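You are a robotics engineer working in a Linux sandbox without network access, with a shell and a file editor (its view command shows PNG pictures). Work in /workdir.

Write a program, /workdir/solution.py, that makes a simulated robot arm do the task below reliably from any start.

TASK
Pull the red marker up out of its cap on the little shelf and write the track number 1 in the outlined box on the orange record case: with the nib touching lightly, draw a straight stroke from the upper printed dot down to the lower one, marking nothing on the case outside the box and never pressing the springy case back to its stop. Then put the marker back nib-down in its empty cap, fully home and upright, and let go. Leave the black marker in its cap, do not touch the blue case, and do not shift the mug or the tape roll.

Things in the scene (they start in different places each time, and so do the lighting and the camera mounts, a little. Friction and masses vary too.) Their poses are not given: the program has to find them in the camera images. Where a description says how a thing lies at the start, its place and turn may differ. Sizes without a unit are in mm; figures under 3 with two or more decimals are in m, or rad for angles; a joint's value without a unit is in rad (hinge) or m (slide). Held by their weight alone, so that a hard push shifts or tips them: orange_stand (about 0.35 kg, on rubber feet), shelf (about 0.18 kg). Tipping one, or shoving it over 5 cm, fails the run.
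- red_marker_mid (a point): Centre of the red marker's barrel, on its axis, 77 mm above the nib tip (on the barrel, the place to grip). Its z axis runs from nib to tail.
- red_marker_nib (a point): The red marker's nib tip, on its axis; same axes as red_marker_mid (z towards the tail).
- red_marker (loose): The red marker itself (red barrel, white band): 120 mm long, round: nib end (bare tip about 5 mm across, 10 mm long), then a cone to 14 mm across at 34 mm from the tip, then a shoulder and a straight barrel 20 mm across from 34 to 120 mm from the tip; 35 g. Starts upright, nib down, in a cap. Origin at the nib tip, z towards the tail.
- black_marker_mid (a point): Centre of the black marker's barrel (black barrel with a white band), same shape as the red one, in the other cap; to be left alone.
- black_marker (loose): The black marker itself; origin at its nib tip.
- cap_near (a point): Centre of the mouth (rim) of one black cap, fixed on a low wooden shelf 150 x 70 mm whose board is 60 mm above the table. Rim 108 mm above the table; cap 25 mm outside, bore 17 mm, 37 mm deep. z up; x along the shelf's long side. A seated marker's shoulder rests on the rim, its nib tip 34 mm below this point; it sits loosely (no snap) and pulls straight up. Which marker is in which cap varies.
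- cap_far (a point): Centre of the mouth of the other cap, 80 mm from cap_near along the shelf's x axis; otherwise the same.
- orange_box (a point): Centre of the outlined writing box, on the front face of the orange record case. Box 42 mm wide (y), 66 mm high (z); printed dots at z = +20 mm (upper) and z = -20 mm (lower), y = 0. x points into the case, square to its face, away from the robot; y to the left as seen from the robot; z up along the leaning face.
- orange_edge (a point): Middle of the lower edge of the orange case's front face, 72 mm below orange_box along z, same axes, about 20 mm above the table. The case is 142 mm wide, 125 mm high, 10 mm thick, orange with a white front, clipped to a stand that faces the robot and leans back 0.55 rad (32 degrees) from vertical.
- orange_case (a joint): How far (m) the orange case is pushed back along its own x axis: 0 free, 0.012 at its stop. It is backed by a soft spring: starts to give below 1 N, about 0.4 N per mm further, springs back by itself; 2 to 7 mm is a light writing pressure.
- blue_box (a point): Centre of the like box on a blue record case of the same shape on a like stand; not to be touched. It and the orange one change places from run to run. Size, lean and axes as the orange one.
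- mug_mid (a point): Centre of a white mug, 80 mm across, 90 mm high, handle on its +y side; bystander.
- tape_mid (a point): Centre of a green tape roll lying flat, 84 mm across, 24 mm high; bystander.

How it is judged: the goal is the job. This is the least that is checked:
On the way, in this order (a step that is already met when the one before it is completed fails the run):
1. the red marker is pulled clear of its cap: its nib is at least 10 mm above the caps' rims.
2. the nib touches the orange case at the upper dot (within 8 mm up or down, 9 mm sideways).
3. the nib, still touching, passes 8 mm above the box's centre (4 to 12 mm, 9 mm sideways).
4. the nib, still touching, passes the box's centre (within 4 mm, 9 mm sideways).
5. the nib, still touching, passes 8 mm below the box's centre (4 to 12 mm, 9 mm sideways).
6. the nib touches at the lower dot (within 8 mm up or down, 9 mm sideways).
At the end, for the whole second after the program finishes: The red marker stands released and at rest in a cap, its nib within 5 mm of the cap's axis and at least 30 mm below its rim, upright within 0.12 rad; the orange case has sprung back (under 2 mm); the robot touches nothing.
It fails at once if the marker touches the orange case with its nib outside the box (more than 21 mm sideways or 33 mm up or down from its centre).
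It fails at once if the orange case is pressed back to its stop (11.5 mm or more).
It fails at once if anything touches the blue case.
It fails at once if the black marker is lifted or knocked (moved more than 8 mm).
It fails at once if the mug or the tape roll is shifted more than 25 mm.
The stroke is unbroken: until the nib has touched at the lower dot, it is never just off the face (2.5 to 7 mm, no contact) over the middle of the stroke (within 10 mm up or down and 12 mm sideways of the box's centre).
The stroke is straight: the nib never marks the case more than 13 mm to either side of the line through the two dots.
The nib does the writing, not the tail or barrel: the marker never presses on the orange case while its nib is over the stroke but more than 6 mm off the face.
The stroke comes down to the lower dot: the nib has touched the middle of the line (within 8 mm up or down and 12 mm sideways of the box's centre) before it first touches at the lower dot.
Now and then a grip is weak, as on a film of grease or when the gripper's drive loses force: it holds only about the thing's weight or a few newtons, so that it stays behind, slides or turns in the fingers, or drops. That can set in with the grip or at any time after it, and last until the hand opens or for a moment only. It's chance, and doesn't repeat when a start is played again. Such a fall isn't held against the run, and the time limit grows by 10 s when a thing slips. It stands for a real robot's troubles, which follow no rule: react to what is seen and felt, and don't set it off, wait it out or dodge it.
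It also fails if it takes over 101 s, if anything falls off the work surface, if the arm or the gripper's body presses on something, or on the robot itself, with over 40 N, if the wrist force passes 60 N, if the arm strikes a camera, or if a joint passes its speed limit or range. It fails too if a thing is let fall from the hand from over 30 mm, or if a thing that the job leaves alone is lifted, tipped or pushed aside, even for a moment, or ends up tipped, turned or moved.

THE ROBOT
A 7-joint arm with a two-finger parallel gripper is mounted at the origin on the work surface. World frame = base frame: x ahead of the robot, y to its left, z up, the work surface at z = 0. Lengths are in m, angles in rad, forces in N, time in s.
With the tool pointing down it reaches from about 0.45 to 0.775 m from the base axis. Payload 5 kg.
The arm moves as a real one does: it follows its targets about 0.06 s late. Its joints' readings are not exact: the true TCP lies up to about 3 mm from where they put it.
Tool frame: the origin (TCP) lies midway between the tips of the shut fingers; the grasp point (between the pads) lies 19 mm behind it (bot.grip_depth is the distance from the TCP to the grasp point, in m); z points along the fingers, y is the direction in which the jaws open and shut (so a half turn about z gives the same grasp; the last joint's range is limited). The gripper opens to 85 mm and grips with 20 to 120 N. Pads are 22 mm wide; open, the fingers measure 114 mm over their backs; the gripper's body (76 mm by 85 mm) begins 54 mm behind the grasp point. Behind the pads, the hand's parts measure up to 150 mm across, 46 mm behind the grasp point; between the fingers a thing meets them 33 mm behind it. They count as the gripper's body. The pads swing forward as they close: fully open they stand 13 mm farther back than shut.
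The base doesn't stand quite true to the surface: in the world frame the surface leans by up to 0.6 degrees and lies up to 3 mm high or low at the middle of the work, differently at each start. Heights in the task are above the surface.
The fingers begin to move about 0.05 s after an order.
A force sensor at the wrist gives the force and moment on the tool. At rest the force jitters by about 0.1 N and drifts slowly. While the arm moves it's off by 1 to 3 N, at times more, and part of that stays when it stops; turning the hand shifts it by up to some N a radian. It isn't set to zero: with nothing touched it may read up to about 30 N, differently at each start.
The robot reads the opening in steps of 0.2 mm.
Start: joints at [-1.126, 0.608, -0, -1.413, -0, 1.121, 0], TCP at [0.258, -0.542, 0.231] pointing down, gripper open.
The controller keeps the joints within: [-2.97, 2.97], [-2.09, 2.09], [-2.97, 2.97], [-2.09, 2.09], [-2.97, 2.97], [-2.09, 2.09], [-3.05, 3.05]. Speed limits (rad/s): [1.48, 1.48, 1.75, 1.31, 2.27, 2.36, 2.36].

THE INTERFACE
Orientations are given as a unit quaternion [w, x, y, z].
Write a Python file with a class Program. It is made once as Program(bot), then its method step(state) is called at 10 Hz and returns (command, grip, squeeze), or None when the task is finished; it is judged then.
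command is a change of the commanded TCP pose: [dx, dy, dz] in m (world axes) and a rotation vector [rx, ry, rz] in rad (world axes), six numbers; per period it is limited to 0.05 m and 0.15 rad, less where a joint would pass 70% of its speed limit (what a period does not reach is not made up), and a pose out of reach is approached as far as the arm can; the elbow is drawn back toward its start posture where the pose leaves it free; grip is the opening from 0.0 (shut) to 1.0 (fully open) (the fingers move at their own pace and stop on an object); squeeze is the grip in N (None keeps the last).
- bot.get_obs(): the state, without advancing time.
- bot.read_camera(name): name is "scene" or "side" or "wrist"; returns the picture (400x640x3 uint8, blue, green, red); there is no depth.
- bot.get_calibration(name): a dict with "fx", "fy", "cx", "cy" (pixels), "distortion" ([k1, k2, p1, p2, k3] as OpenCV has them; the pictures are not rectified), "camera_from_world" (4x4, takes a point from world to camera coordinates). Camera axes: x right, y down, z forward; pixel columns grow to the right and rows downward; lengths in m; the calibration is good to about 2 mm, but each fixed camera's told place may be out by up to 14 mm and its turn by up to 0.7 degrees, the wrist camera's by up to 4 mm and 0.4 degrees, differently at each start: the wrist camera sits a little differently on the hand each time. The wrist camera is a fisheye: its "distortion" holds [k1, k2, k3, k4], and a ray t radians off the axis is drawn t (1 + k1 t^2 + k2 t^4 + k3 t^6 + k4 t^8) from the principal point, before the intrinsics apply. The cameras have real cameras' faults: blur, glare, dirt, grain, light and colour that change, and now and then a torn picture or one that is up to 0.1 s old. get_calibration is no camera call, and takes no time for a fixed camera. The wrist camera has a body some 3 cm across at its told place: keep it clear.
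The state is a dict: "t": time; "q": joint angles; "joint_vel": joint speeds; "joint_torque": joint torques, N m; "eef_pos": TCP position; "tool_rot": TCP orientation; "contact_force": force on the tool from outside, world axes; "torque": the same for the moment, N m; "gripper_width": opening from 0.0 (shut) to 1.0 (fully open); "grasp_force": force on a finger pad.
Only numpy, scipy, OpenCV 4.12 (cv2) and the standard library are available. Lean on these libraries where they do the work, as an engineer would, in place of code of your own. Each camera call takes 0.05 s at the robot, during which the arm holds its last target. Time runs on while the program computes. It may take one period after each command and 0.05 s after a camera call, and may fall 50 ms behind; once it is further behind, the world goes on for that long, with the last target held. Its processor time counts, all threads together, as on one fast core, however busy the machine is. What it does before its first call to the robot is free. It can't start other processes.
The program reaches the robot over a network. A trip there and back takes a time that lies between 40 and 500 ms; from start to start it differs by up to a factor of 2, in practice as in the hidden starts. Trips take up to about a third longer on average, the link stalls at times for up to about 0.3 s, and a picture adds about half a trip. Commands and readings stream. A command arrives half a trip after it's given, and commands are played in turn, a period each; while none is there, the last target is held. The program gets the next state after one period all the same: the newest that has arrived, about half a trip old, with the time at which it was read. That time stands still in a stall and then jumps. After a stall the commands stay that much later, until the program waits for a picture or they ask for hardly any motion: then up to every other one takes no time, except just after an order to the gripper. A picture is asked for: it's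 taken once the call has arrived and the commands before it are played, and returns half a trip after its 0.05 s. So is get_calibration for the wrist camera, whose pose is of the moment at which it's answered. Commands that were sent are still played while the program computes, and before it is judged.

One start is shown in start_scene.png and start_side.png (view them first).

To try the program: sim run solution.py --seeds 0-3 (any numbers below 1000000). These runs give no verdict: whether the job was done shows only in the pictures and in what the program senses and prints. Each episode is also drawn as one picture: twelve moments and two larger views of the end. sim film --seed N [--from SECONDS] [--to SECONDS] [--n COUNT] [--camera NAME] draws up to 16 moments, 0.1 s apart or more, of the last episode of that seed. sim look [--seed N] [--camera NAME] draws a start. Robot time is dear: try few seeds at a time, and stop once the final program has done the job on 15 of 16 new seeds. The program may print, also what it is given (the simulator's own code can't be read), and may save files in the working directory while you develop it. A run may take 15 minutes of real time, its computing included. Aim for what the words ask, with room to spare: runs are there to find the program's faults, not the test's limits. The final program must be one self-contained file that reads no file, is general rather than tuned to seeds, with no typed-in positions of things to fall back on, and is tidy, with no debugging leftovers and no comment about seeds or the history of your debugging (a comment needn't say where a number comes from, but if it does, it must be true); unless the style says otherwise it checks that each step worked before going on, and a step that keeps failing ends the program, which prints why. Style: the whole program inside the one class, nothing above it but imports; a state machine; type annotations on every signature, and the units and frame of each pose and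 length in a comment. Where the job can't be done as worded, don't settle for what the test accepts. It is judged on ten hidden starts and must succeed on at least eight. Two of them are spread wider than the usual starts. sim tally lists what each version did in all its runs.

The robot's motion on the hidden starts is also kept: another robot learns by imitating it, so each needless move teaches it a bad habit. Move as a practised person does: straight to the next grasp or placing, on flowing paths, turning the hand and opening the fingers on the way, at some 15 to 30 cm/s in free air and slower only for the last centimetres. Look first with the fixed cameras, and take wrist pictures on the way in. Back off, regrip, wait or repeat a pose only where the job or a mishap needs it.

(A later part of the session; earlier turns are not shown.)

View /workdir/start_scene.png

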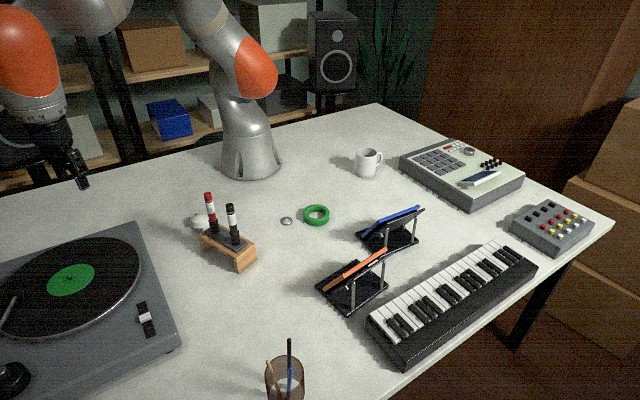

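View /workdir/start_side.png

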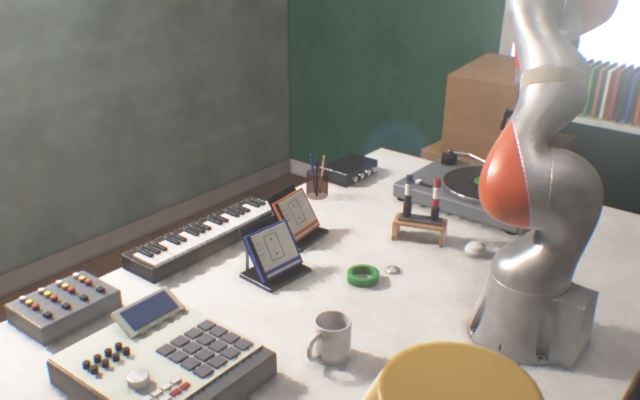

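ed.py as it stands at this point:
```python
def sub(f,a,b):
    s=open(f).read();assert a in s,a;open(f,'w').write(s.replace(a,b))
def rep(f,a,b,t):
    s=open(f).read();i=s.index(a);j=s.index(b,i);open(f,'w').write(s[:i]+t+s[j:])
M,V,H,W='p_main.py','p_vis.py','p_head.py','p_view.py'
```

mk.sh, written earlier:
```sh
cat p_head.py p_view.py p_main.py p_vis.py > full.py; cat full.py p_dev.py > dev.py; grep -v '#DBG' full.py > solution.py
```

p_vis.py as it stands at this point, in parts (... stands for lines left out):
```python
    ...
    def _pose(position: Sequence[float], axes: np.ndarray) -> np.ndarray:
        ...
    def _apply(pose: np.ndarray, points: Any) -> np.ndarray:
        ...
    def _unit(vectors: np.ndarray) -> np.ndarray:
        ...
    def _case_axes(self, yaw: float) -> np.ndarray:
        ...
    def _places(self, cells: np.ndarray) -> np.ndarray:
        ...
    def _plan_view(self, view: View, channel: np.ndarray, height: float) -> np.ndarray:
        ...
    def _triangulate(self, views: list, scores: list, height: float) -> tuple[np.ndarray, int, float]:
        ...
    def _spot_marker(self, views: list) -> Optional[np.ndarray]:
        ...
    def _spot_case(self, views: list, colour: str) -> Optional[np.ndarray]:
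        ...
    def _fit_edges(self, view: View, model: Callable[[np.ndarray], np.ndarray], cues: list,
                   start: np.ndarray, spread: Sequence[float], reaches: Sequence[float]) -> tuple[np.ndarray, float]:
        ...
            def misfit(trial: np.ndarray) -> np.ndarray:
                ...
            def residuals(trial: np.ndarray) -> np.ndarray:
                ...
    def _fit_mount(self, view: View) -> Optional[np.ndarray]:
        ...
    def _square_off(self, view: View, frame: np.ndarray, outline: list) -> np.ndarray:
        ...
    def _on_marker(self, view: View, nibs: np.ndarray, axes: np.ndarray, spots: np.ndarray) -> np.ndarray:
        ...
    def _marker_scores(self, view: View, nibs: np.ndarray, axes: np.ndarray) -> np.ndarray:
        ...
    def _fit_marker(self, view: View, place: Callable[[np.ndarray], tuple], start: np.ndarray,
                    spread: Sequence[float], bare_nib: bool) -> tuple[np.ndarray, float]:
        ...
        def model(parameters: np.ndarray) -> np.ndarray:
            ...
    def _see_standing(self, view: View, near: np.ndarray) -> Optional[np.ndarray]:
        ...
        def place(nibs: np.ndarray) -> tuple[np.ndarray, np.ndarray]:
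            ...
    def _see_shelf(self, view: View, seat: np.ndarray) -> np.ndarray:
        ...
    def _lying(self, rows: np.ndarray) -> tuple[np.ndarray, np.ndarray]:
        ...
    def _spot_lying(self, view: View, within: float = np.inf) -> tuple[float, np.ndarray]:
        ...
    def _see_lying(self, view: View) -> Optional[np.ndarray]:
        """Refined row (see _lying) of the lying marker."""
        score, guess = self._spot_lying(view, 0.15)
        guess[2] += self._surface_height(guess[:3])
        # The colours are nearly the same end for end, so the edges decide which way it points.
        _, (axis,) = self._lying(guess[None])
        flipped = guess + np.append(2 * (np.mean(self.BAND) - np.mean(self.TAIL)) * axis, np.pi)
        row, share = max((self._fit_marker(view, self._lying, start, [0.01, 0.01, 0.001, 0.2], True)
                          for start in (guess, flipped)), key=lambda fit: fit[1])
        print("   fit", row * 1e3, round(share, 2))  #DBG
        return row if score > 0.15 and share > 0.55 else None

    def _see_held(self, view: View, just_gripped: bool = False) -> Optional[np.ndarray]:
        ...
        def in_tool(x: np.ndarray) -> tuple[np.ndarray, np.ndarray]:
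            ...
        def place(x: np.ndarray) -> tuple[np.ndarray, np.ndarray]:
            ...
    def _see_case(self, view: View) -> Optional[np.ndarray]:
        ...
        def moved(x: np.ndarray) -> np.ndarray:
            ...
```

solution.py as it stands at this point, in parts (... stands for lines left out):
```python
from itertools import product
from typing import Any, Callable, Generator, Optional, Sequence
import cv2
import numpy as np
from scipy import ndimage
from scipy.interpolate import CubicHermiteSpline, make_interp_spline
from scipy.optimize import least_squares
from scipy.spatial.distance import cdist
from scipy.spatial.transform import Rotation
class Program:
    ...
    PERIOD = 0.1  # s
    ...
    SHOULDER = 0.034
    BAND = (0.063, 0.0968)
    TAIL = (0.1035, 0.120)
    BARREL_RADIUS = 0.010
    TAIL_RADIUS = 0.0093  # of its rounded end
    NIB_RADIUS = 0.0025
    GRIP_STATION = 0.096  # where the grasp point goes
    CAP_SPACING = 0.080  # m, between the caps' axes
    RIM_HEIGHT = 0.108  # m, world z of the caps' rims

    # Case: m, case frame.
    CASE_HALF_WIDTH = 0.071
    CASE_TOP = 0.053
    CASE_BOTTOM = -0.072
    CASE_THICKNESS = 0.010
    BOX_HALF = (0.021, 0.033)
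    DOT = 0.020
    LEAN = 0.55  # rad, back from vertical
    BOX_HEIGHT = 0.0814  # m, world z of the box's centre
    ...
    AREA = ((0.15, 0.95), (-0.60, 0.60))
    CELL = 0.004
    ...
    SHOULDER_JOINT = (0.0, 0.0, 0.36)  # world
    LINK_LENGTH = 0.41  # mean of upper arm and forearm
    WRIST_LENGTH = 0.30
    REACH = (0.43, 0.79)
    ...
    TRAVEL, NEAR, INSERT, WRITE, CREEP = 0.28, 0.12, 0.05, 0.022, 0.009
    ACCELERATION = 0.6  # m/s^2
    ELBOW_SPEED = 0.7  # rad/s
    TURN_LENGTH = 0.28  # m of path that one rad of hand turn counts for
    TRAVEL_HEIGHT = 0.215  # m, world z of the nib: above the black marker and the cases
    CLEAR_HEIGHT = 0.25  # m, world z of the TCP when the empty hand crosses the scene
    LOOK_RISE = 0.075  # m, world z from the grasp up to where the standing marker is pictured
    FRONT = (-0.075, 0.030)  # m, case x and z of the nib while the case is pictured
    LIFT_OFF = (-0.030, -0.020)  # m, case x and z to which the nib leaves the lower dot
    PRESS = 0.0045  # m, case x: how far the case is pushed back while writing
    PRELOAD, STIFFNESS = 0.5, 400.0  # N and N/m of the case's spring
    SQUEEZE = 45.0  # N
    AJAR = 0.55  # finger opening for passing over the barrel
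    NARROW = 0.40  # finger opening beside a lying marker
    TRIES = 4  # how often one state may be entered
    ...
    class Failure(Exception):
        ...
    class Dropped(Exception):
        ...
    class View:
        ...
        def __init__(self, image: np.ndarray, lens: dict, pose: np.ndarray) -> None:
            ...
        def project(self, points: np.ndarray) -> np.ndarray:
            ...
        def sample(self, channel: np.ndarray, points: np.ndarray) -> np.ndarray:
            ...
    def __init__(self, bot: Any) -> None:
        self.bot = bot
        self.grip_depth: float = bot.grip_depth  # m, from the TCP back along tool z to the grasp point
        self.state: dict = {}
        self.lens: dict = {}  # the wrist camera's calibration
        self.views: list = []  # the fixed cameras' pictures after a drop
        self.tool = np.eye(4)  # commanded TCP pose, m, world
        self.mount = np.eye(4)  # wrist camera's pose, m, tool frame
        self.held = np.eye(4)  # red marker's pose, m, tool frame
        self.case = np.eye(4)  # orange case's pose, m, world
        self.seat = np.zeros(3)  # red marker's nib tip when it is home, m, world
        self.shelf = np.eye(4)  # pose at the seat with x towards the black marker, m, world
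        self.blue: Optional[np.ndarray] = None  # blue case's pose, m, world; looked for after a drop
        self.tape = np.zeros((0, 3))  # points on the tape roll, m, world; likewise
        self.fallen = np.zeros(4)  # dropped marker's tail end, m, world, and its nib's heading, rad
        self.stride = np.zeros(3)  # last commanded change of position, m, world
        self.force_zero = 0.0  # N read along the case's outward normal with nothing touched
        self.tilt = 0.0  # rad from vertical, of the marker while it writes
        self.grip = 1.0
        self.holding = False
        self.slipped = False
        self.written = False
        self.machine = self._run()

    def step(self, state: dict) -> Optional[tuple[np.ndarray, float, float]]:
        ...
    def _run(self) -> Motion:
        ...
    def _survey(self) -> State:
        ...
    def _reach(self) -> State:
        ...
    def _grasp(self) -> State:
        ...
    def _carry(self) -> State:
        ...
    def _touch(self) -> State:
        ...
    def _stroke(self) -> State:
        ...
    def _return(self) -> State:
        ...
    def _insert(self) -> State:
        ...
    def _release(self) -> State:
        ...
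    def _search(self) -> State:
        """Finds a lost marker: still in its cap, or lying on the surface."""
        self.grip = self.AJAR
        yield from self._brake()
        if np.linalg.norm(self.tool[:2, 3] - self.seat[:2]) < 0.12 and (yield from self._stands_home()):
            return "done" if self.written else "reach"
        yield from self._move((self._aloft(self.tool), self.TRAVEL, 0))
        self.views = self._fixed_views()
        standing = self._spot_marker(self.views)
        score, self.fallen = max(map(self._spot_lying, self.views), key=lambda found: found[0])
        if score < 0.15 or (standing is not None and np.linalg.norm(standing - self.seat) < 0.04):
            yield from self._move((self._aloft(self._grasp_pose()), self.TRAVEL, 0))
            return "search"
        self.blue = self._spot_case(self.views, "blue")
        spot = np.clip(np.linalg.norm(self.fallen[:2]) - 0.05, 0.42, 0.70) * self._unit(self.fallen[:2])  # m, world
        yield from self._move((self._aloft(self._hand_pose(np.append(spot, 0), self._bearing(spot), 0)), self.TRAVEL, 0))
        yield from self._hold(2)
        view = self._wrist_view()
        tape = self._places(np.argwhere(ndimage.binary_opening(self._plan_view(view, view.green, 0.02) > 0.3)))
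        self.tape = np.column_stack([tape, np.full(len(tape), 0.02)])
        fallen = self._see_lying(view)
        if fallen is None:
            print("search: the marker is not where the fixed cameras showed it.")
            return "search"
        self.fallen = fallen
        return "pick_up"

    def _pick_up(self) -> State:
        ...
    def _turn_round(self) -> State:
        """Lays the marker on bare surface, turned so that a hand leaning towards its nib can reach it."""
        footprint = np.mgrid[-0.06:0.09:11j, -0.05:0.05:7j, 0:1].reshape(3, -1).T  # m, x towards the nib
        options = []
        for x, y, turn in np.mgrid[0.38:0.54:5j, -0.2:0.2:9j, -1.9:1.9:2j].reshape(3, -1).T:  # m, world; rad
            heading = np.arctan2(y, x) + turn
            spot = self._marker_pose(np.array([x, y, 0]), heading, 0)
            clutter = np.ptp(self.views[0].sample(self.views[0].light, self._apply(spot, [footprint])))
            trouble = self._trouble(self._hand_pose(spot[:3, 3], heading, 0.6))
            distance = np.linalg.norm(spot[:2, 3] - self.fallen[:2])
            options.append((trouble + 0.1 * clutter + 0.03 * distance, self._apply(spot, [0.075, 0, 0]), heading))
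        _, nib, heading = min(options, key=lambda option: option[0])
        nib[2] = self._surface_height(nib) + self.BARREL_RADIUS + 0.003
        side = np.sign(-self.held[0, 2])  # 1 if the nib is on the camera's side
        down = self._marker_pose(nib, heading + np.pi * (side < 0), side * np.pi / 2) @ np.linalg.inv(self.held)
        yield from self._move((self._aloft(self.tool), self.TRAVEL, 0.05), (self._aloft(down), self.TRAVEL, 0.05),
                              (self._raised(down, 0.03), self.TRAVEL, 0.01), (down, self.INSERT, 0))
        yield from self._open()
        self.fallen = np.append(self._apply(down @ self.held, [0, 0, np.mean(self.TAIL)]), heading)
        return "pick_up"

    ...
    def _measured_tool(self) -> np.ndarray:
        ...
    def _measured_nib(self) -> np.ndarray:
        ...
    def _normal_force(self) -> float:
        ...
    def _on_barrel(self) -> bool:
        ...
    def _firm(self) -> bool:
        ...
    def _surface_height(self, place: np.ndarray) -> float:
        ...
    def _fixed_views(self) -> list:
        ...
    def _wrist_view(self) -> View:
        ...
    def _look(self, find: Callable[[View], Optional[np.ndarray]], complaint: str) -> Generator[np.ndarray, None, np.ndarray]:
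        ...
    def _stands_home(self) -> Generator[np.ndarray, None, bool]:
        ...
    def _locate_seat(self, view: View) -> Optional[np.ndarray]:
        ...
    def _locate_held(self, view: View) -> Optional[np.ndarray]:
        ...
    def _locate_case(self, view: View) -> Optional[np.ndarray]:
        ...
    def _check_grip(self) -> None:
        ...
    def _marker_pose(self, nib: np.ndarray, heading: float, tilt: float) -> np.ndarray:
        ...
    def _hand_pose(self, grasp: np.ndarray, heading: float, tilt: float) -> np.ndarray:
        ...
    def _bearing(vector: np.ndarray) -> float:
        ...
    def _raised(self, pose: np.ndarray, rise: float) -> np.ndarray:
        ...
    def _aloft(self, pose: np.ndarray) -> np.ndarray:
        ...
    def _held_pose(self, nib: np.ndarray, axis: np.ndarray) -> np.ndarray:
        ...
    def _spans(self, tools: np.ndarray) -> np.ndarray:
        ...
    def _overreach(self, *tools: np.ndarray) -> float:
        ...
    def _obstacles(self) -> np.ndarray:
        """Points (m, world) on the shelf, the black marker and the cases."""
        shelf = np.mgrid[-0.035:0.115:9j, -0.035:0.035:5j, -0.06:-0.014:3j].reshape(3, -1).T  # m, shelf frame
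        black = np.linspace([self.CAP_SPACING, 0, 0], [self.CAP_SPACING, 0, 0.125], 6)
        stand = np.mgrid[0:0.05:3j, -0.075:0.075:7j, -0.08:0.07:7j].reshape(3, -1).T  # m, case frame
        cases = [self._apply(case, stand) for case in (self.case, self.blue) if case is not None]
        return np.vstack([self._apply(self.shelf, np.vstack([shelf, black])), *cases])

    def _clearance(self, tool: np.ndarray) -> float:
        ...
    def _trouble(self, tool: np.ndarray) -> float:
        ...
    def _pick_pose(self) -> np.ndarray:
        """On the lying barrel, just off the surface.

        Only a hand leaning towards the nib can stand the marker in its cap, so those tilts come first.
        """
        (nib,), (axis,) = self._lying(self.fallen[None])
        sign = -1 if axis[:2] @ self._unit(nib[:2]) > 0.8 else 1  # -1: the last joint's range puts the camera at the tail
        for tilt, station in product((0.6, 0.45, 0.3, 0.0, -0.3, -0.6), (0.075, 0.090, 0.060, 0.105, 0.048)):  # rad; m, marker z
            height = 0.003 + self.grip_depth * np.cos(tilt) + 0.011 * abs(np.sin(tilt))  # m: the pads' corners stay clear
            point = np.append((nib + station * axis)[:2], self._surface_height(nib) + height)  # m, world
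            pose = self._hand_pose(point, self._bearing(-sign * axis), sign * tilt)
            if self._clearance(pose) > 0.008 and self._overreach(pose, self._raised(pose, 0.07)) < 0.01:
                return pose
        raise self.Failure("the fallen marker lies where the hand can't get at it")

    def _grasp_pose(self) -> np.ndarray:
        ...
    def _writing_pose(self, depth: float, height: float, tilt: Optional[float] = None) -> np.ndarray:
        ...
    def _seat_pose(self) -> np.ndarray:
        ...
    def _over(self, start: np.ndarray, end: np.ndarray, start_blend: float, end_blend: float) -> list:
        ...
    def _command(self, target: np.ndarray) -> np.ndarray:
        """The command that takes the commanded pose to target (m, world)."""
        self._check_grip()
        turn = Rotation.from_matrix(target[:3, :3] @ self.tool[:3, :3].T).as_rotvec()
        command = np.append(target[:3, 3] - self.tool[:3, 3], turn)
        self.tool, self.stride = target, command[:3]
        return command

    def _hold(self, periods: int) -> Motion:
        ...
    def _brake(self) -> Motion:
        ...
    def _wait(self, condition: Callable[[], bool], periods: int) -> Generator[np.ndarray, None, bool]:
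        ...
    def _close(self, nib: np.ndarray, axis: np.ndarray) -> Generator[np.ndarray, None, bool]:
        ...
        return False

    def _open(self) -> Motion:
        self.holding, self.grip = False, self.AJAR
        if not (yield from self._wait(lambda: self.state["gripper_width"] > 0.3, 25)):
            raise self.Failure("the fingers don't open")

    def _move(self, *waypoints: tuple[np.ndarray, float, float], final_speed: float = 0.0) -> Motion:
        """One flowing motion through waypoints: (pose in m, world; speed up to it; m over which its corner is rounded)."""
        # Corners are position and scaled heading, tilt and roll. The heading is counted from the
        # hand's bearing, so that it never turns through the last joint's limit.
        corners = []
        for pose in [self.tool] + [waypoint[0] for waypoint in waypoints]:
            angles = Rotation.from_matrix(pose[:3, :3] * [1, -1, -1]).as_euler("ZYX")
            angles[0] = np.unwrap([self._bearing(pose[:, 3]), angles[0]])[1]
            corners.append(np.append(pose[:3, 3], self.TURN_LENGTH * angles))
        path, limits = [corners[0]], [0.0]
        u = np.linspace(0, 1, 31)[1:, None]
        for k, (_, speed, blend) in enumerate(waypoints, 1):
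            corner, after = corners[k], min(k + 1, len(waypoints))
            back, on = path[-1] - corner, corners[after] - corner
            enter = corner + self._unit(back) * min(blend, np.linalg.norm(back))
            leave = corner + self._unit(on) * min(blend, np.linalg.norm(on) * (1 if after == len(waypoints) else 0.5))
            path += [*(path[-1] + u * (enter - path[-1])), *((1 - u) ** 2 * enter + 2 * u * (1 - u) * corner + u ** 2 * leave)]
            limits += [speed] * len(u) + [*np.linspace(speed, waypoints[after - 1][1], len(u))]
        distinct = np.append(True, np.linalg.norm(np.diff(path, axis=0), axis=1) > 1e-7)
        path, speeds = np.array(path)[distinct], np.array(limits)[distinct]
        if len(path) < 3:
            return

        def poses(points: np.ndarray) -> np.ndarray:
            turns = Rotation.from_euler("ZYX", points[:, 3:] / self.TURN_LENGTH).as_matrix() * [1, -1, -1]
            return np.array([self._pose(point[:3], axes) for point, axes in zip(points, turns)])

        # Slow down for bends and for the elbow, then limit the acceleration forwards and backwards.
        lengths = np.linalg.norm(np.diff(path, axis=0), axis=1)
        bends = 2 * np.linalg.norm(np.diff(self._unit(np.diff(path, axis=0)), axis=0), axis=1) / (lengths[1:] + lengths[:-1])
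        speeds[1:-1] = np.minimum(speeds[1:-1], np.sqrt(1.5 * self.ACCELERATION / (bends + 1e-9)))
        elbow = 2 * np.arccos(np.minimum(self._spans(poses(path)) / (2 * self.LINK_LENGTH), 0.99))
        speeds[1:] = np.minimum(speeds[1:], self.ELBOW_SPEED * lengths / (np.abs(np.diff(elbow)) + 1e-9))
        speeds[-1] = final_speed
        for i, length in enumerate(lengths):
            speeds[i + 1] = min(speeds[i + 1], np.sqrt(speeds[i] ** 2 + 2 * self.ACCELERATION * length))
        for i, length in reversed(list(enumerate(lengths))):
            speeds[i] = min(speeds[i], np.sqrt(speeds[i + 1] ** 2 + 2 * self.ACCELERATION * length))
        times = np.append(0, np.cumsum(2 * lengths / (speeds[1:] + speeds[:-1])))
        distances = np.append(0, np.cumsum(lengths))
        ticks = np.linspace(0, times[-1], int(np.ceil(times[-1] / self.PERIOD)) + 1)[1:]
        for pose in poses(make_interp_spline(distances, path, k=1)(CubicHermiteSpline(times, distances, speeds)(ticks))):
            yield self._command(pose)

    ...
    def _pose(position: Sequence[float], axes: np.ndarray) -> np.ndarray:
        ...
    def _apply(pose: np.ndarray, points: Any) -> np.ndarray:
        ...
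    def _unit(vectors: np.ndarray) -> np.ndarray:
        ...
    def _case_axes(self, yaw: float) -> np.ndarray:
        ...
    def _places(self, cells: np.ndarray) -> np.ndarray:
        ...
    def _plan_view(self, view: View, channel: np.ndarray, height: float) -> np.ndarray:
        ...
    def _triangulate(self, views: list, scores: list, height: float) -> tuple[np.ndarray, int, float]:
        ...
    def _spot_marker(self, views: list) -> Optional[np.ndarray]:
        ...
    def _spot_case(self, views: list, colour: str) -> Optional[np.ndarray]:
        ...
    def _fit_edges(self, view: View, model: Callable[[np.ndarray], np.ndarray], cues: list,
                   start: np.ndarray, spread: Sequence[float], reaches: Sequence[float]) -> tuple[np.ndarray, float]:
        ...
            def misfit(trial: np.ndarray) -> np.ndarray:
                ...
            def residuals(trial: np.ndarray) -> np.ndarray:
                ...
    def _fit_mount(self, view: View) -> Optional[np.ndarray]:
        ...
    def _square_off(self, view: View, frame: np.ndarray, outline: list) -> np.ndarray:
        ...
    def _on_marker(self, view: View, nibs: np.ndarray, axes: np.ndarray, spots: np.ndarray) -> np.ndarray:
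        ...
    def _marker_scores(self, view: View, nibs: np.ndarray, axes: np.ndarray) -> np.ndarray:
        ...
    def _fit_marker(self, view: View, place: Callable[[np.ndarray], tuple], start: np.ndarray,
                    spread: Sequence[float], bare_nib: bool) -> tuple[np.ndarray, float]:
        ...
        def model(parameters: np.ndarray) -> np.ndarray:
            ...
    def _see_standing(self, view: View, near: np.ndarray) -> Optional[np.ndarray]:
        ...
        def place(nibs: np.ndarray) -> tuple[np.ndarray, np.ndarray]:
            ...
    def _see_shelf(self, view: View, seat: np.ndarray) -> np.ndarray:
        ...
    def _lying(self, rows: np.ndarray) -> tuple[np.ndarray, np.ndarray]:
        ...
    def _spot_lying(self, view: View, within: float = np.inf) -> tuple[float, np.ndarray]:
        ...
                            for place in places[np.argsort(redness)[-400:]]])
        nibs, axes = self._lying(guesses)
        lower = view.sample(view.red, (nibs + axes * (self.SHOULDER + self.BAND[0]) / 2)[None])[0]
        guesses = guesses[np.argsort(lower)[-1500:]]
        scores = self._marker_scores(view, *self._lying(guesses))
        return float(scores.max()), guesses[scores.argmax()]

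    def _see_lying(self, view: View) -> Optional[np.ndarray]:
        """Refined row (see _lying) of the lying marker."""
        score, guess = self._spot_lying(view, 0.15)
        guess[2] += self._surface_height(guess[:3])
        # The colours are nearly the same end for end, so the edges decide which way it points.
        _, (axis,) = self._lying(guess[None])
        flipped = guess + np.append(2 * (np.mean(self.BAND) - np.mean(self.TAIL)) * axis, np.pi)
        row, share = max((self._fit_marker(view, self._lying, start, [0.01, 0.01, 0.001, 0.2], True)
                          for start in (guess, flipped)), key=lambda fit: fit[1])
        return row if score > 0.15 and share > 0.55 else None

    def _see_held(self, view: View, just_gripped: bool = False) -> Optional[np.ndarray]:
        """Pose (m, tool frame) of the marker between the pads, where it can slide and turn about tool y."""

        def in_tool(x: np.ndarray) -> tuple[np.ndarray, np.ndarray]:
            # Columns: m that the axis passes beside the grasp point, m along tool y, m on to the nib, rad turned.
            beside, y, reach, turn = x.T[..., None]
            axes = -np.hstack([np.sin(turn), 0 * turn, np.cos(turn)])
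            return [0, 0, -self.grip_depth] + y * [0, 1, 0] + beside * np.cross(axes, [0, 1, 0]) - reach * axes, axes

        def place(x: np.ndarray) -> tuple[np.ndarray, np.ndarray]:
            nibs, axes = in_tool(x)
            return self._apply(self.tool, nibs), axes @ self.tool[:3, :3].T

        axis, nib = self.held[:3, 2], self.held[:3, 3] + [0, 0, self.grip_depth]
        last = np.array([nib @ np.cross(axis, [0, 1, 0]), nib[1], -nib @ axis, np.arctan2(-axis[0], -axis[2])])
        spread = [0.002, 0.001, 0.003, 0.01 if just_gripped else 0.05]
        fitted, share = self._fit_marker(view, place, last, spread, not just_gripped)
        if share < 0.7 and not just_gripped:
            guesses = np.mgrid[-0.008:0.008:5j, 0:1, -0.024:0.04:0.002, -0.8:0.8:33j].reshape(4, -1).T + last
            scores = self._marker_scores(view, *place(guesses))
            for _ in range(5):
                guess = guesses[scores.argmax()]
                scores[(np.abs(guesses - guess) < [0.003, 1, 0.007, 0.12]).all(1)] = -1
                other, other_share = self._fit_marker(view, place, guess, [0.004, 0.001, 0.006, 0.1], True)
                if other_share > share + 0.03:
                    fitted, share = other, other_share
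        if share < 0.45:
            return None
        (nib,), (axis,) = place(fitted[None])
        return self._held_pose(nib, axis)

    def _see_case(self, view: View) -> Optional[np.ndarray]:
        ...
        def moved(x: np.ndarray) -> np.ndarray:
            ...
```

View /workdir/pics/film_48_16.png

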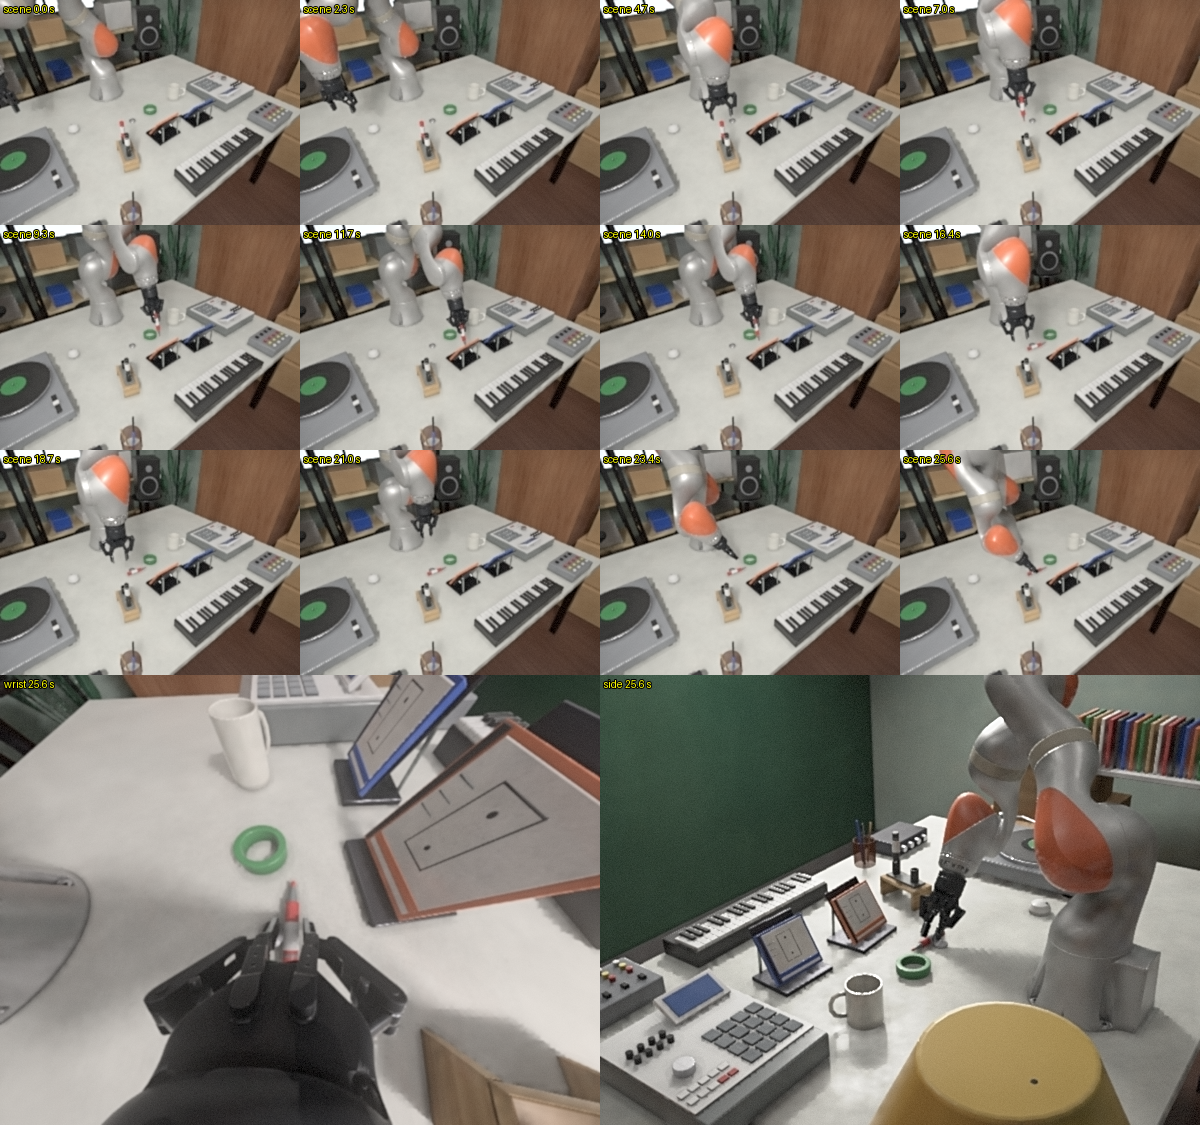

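```bash
cd /workdir; python3 - <<'E'
from ed import *
rep(V,'    def _see_lying','        print("   fit"','''    def _see_lying(self, view: View, heading_known: bool = True) -> Optional[np.ndarray]:
        """Refined row (see _lying) of the lying marker."""
        score, guess = self._spot_lying(view, 0.15)
        guess[2] += self._surface_height(guess[:3])
        # The colours are nearly the same end for end, so the last heading or else the edges decide which way it points.
        _, (axis,) = self._lying(guess[None])
        starts = [guess, guess + np.append(2 * (np.mean(self.BAND) - np.mean(self.TAIL)) * axis, np.pi)]
        if heading_known:
            starts = [max(starts, key=lambda start: np.cos(start[3] - self.fallen[3]))]
        row, share = max((self._fit_marker(view, self._lying, start, [0.01, 0.01, 0.001, 0.2], True)
                          for start in starts), key=lambda fit: fit[1])
''')
sub(V,'''    def _see_held''','''    def _clutter_beside(self, view: View, station: float) -> float:
        """How uneven the surface looks where the pads would land at a station (m, marker z) of the lying marker."""
        (nib,), (axis,) = self._lying(self.fallen[None])
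        strips = [[(x, y, -0.005) for x in np.linspace(-0.016, 0.016, 12)] for y in (-0.03, -0.022, 0.022, 0.03)]
        spot = self._marker_pose(nib + station * axis, self.fallen[3], 0)  # m, world; the strips are in m in it
        return float(np.ptp(view.sample(view.light, self._apply(spot, strips)), axis=1).max())

    def _see_held''')
sub(V,'if other_share > share + 0.03:','if other_share > max(share + 0.08, 0.55):')
sub(V,'''        if share < 0.45:
            return None
''','''        if share < 0.3:
            return None
''')
sub(V,'0.01 if just_gripped else 0.05]','0.01 if just_gripped else 0.05 * np.cos(last[3]) ** 2 + 0.005]')
sub(V,'        spread = [0.002, 0.001,','        # The more side-on the marker is seen, the less a picture tells about its turn.\n        spread = [0.002, 0.001,')
sub(M,'fallen = self._see_lying(view)','fallen = self._see_lying(view, heading_known=False)')
sub(M,'''        self.fallen = fallen
''','''        self.fallen = fallen
        self.stations = sorted(self.STATIONS, key=lambda station: max(self._clutter_beside(view, station), 0.1))
''')
sub(M,'(0.075, 0.090, 0.060, 0.105, 0.048)):  # rad; m, marker z','self.stations):')
sub(M,'''heading)
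        return "pick_up"''','''heading)
        self.stations = self.STATIONS
        return "pick_up"''')
sub(M,'        self.stride =','        self.stations: Sequence[float] = self.STATIONS  # m, marker z, the best first\n        self.stride =')
sub(H,'    CAP_SPACING','    STATIONS = (0.075, 0.090, 0.060, 0.105, 0.048)  # where it may go on a lying marker\n    CAP_SPACING')
# elbow guard
s=open(M).read()
i=s.index('    def _move(')
s=s[:i]+'''    def _path_poses(self, path: np.ndarray) -> np.ndarray:
        """Poses (m, world) of path points: position (m, world) and heading, tilt and roll times TURN_LENGTH."""
        turns = Rotation.from_euler("ZYX", path[:, 3:] / self.TURN_LENGTH).as_matrix() * [1, -1, -1]
        return np.array([self._pose(point[:3], axes) for point, axes in zip(path, turns)])

    def _path(self, waypoints: Sequence[tuple[np.ndarray, float, float]]) -> tuple[np.ndarray, np.ndarray]:
        """Dense path points (see _path_poses) with rounded corners, and the speed (m/s) allowed at each."""
        corners = []
        for pose in [self.tool] + [waypoint[0] for waypoint in waypoints]:
            angles = Rotation.from_matrix(pose[:3, :3] * [1, -1, -1]).as_euler("ZYX")
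            # Within half a turn of the hand's bearing, the heading never passes the last joint's limit.
            angles[0] = np.unwrap([self._bearing(pose[:, 3]), angles[0]])[1]
            corners.append(np.append(pose[:3, 3], self.TURN_LENGTH * angles))
        points, limits = [corners[0]], [0.0]
        u = np.linspace(0, 1, 31)[1:, None]
        for k, (_, speed, blend) in enumerate(waypoints, 1):
            corner, after = corners[k], min(k + 1, len(waypoints))
            back, on = points[-1] - corner, corners[after] - corner
            enter = corner + self._unit(back) * min(blend, np.linalg.norm(back))
            leave = corner + self._unit(on) * min(blend, np.linalg.norm(on) * (1 if after == len(waypoints) else 0.5))
            points += [*(points[-1] + u * (enter - points[-1])),
                       *((1 - u) ** 2 * enter + 2 * u * (1 - u) * corner + u ** 2 * leave)]
            limits += [speed] * len(u) + [*np.linspace(speed, waypoints[after - 1][1], len(u))]
        distinct = np.append(True, np.linalg.norm(np.diff(points, axis=0), axis=1) > 1e-7)
        path = np.array(points)[distinct]
        # Push outwards any stretch that would fold the elbow to its limit.
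        spans = self._spans(self._path_poses(path))
        shortfall = np.maximum(min(self.REACH[0] - 0.005, spans[0], spans[-1]) - spans, 0)
        path[:, :2] += 1.3 * shortfall[:, None] * self._unit(path[:, :2])
        return path, np.array(limits)[distinct]

    def _move(self, *waypoints: tuple[np.ndarray, float, float], final_speed: float = 0.0) -> Motion:
        """One flowing motion through waypoints: (pose in m, world; m/s up to it; m over which its corner is rounded)."""
        path, speeds = self._path(waypoints)
        if len(path) < 3:
            return
'''+s[s.index('        # Slow down for bends'):].replace('poses(path)','self._path_poses(path)').replace('''        for pose in poses(make_interp_spline(distances, path, k=1)(CubicHermiteSpline(times, distances, speeds)(ticks))):''','''        progress = CubicHermiteSpline(times, distances, speeds)(ticks)
        for pose in self._path_poses(make_interp_spline(distances, path, k=1)(progress)):''')
open(M,'w').write(s)
E
sh mk.sh; sim run dev.py --seeds 100-115 > o.txt; grep -vE '^    (lying|held|mount|--|stroke \[)|printed|drawn' o.txt | sed 's/peaks.*limit)//'
```

```text
seed 100: ran (21.4 s, 0.22 s of it while the program computed)
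  : {'wrist_N': 5.2, 'joint_speed': 0.4}
    standing [ 416.8 -126.8   73. ] 0.35 0.93
    nib moved [-0.2 -0.   0.7]
    case [634.  145.6  75.6] [ 6.  11.6 36.2] 0.78 0.98
    face -1.2 zero -0.06
    nib moved [-0.4  0.1  0.3]
    standing [ 416.1 -126.5   70.1] 0.36 0.93
    The 1 is written and the marker is back in its cap.
    d/r_42197.pkl min grip (43.714898228645325, 6.0167) max|q| [1.13, 0.61, 0.29, 2.0, 0.54, 1.12, 0.94]
seed 101: ran (21.41 s, 0.28 s of it while the program computed)
  : {'wrist_N': 3.53, 'joint_speed': 0.35}
    standing [ 500.6 -130.9   73.4] 0.58 0.93
    nib moved [ 0.2 -0.1  0.9]
    case [671.5 -15.5  78.4] [ -1.7  -3.1 -20.7] 0.87 0.96
    face -1.6 zero -0.21
    nib moved [0.4 0.1 1. ]
    standing [ 499.8 -130.5   70.2] 0.6 0.95
    The 1 is written and the marker is back in its cap.
    d/r_40754.pkl min grip (43.75048220157623, 6.625) max|q| [1.13, 0.62, 0.23, 1.88, 0.12, 1.12, 0.34]
seed 102: ran (23.27 s, 0.24 s of it while the program computed)
  : {'wrist_N': 3.98, 'joint_speed': 0.39}
    standing [ 448.2 -207.6   73. ] 0.42 0.91
    nib moved [ 0.6 -0.   0.8]
    case [597.6 313.4  77.1] [3.6 9.8 0.2] 0.79 0.99
    face -0.8 zero 0.16
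    nib moved [0.1 0.1 1. ]
    standing [ 446.7 -207.2   67.5] 0.44 0.91
    The 1 is written and the marker is back in its cap.
    d/r_39845.pkl min grip (43.738811016082764, 6.0583) max|q| [1.13, 0.65, 0.35, 1.91, 0.61, 1.12, 1.11]
seed 103: ran (22.82 s, 0.3 s of it while the program computed)
  : {'wrist_N': 3.37, 'joint_speed': 0.32}
    standing [ 370.5 -345.6   72.8] 0.49 0.84
    nib moved [ 1.3 -0.2  0.2]
    case [618.9 128.2  76.3] [ 1.2  6.8 10.3] 0.87 0.98
    face -0.6 zero 0.08
    nib moved [ 0.6 -0.2  0.6]
    standing [ 368.4 -343.6   65.8] 0.39 0.89
    The 1 is written and the marker is back in its cap.
    d/r_41386.pkl min grip (43.75635802745819, 5.2583) max|q| [1.13, 0.61, 0.35, 2.01, 0.21, 1.12, 0.11]
seed 104: ran (23.12 s, 0.21 s of it while the program computed)
  : {'wrist_N': 3.54, 'joint_speed': 0.39}
    standing [ 470.6 -215.7   72.8] 0.52 0.89
    nib moved [ 0.1 -0.1  0.6]
    case [612.8 343.   78.3] [ 3.4  2.1 -4.5] 0.74 0.88
    face -1.5 zero -0.08
    nib moved [0.4 0.1 0.4]
    standing [ 469.6 -214.9   69.3] 0.53 0.89
    The 1 is written and the marker is back in its cap.
    d/r_42180.pkl min grip (43.75397443771362, 5.925) max|q| [1.13, 0.72, 0.3, 1.84, 0.58, 1.12, 1.15]
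seed 105: ran (23.64 s, 0.28 s of it while the program computed)
  : {'wrist_N': 3.01, 'joint_speed': 0.45}
    standing [ 532.8 -297.8   73.7] 0.37 0.91
    nib moved [ 0.5 -0.1  0.1]
    case [585.3 215.   79.3] [ 3.5 14.7 22.2] 0.68 0.99
    face 0.0 zero -0.21
    nib moved [-0.7 -0.   0.1]
    standing [ 532.7 -297.6   72.1] 0.38 0.91
    The 1 is written and the marker is back in its cap.
    d/r_39078.pkl min grip (43.761186003685, 6.0333) max|q| [1.13, 0.73, 0.28, 2.0, 0.44, 1.24, 0.74]
seed 106: ran (21.0 s, 0.22 s of it while the program computed)
  : {'wrist_N': 5.69, 'joint_speed': 0.36}
    standing [ 575.4 -136.1   73.4] 0.58 0.93
    nib moved [-0.2 -0.1  2.5]
    case [701.7  46.1  78.5] [ 9.1  0.  -9. ] 0.83 1.0
    face -2.1 zero -0.33
    nib moved [ 0.7 -0.2  0.9]
    standing [ 574.3 -135.9   69.5] 0.55 0.89
    The 1 is written and the marker is back in its cap.
    d/r_40622.pkl min grip (43.73755395412445, 6.5417) max|q| [1.13, 0.69, 0.21, 1.82, 0.13, 1.19, 0.1]
seed 107: ran (22.96 s, 0.23 s of it while the program computed)
  : {'wrist_N': 4.19, 'joint_speed': 0.35}
    standing [ 374.9 -225.7   73. ] 0.55 0.91
    nib moved [ 1.6 -0.1  0.3]
    case [615.1 190.7  76.9] [  1.7   6.4 -39.4] 0.69 0.99
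    face -2.1 zero -0.09
    nib moved [1.1 0.2 0.2]
    standing [ 374.5 -224.7   71.4] 0.53 0.93
    The 1 is written and the marker is back in its cap.
    d/r_41149.pkl min grip (43.73316049575806, 6.225) max|q| [1.13, 0.61, 0.33, 1.99, 0.37, 1.12, 0.46]
seed 108: ran (22.91 s, 0.2 s of it while the program computed)
  : {'wrist_N': 3.35, 'joint_speed': 0.41}
    standing [ 547.1 -144.6   73.1] 0.65 0.91
    nib moved [1.3 0.1 0.3]
    case [615.9 213.1  81.1] [ 3.5 -4.3 15.2] 0.83 0.99
    face -1.6 zero -0.06
    nib moved [ 0.9 -0.   0.7]
    standing [ 546.8 -144.4   71.5] 0.67 0.91
    The 1 is written and the marker is back in its cap.
    d/r_42399.pkl min grip (43.72679650783539, 6.875) max|q| [1.13, 0.64, 0.22, 1.93, 0.5, 1.15, 0.86]
seed 109: ran (20.7 s, 0.29 s of it while the program computed)
  : {'wrist_N': 2.75, 'joint_speed': 0.38}
    standing [ 399.  -190.9   74.2] 0.65 0.91
    nib moved [1.1 0.1 0.5]
    case [571.4  49.7  80.7] [ 0.   3.1 11.2] 0.85 1.0
    face -1.5 zero -0.31
    nib moved [ 1.  -0.1  0.4]
    standing [ 399.5 -190.9   74.2] 0.71 0.91
    The 1 is written and the marker is back in its cap.
    d/r_40029.pkl min grip (43.759233355522156, 5.825) max|q| [1.13, 0.61, 0.36, 2.01, 0.24, 1.12, 0.3]
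seed 110: ran (23.74 s, 0.28 s of it while the program computed)
  : {'wrist_N': 3.82, 'joint_speed': 0.28}
    standing [ 415.2 -278.    72.9] 0.59 0.93
    nib moved [-0.6  0.3  0.8]
    case [587.7  47.   79.6] [  2.5  -2.5 -73.1] 0.7 0.96
    face -2.4 zero -0.3
    nib moved [-0.9  0.2  1.3]
    standing [ 414.1 -277.3   69.1] 0.52 0.91
    The 1 is written and the marker is back in its cap.
    d/r_39892.pkl min grip (43.707513213157654, 6.6917) max|q| [1.13, 0.61, 0.28, 2.05, 0.16, 1.12, 0.1]
seed 111: ran (22.11 s, 0.22 s of it while the program computed)
  : {'wrist_N': 3.6, 'joint_speed': 0.34}
    standing [ 488.2 -212.5   74. ] 0.51 0.91
    nib moved [ 0.8 -0.   0.7]
    case [528.8 248.6  79.3] [-1.1  8.2  7. ] 0.87 0.99
    face -0.4 zero -0.2
    nib moved [ 0.1 -0.1  0.4]
    standing [ 488.3 -212.6   73.1] 0.45 0.89
    The 1 is written and the marker is back in its cap.
    d/r_40657.pkl min grip (43.74133050441742, 5.8417) max|q| [1.13, 0.61, 0.32, 2.01, 0.37, 1.15, 0.65]
seed 112: ran (23.86 s, 0.25 s of it while the program computed)
  : {'wrist_N': 4.25, 'joint_speed': 0.42}
    standing [ 375.5 -219.6   72.8] 0.7 0.93
    nib moved [ 1.1 -0.1 -0.6]
    case [599.8 301.5  76.5] [ -3.2  -5.2 -51.3] 0.65 0.99
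    face 0.1 zero 0.02
    nib moved [ 0.7 -0.   1. ]
    standing [ 375.1 -218.6   69.8] 0.68 0.93
    The 1 is written and the marker is back in its cap.
    d/r_38878.pkl min grip (43.71123969554901, 6.0917) max|q| [1.13, 0.67, 0.47, 2.0, 0.66, 1.12, 1.22]
seed 113: ran (25.09 s, 0.2 s of it while the program computed)
  : {'wrist_N': 2.65, 'joint_speed': 0.53}
    standing [ 648.  -149.    73.7] 0.61 0.91
    The grip is weak.
    nib moved [ 0.2 -0.  -0.1]
    case [536.7 185.2  82.3] [  2.    4.2 -19.6] 0.83 0.99
    face -0.4 zero -0.14
    nib moved [0.  0.2 0.1]
    standing [ 648.  -149.3   72.6] 0.56 0.91
    The 1 is written and the marker is back in its cap.
    d/r_43272.pkl min grip (43.785268664360046, 8.6167) max|q| [1.13, 0.85, 0.19, 2.02, 0.21, 1.31, 0.39]
seed 114: ran (21.03 s, 0.23 s of it while the program computed)
  : {'wrist_N': 3.75, 'joint_speed': 0.35}
    standing [ 394.6 -281.2   73.1] 0.55 0.91
    nib moved [1.4 0.3 0.9]
    case [652.7  -9.3  76.9] [  0.8  -0.1 -57.2] 0.69 1.0
    face -2.4 zero 0.1
    nib moved [0.8 0.  1. ]
    standing [ 393.9 -280.6   68.2] 0.59 0.93
    The 1 is written and the marker is back in its cap.
    d/r_40237.pkl min grip (43.73074650764465, 5.4) max|q| [1.13, 0.61, 0.31, 1.99, 0.1, 1.12, 0.38]
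seed 115: ran (25.12 s, 0.17 s of it while the program computed)
  : {'wrist_N': 3.4, 'joint_speed': 0.3}
    standing [ 404.  -341.8   73.1] 0.47 0.93
    The grip is weak.
    nib moved [-1.   0.1  2.3]
    case [673.2 -75.   75.1] [-1.   7.  -7.3] 0.86 0.97
    face -2.8 zero -0.18
    nib moved [-0.7  0.1  2.2]
    standing [ 403.4 -340.9   69.7] 0.48 0.91
    The 1 is written and the marker is back in its cap.
    d/r_43765.pkl min grip (43.73232543468475, 8.4417) max|q| [1.13, 0.66, 0.33, 1.82, 0.18, 1.14, 0.64]
16 run
```

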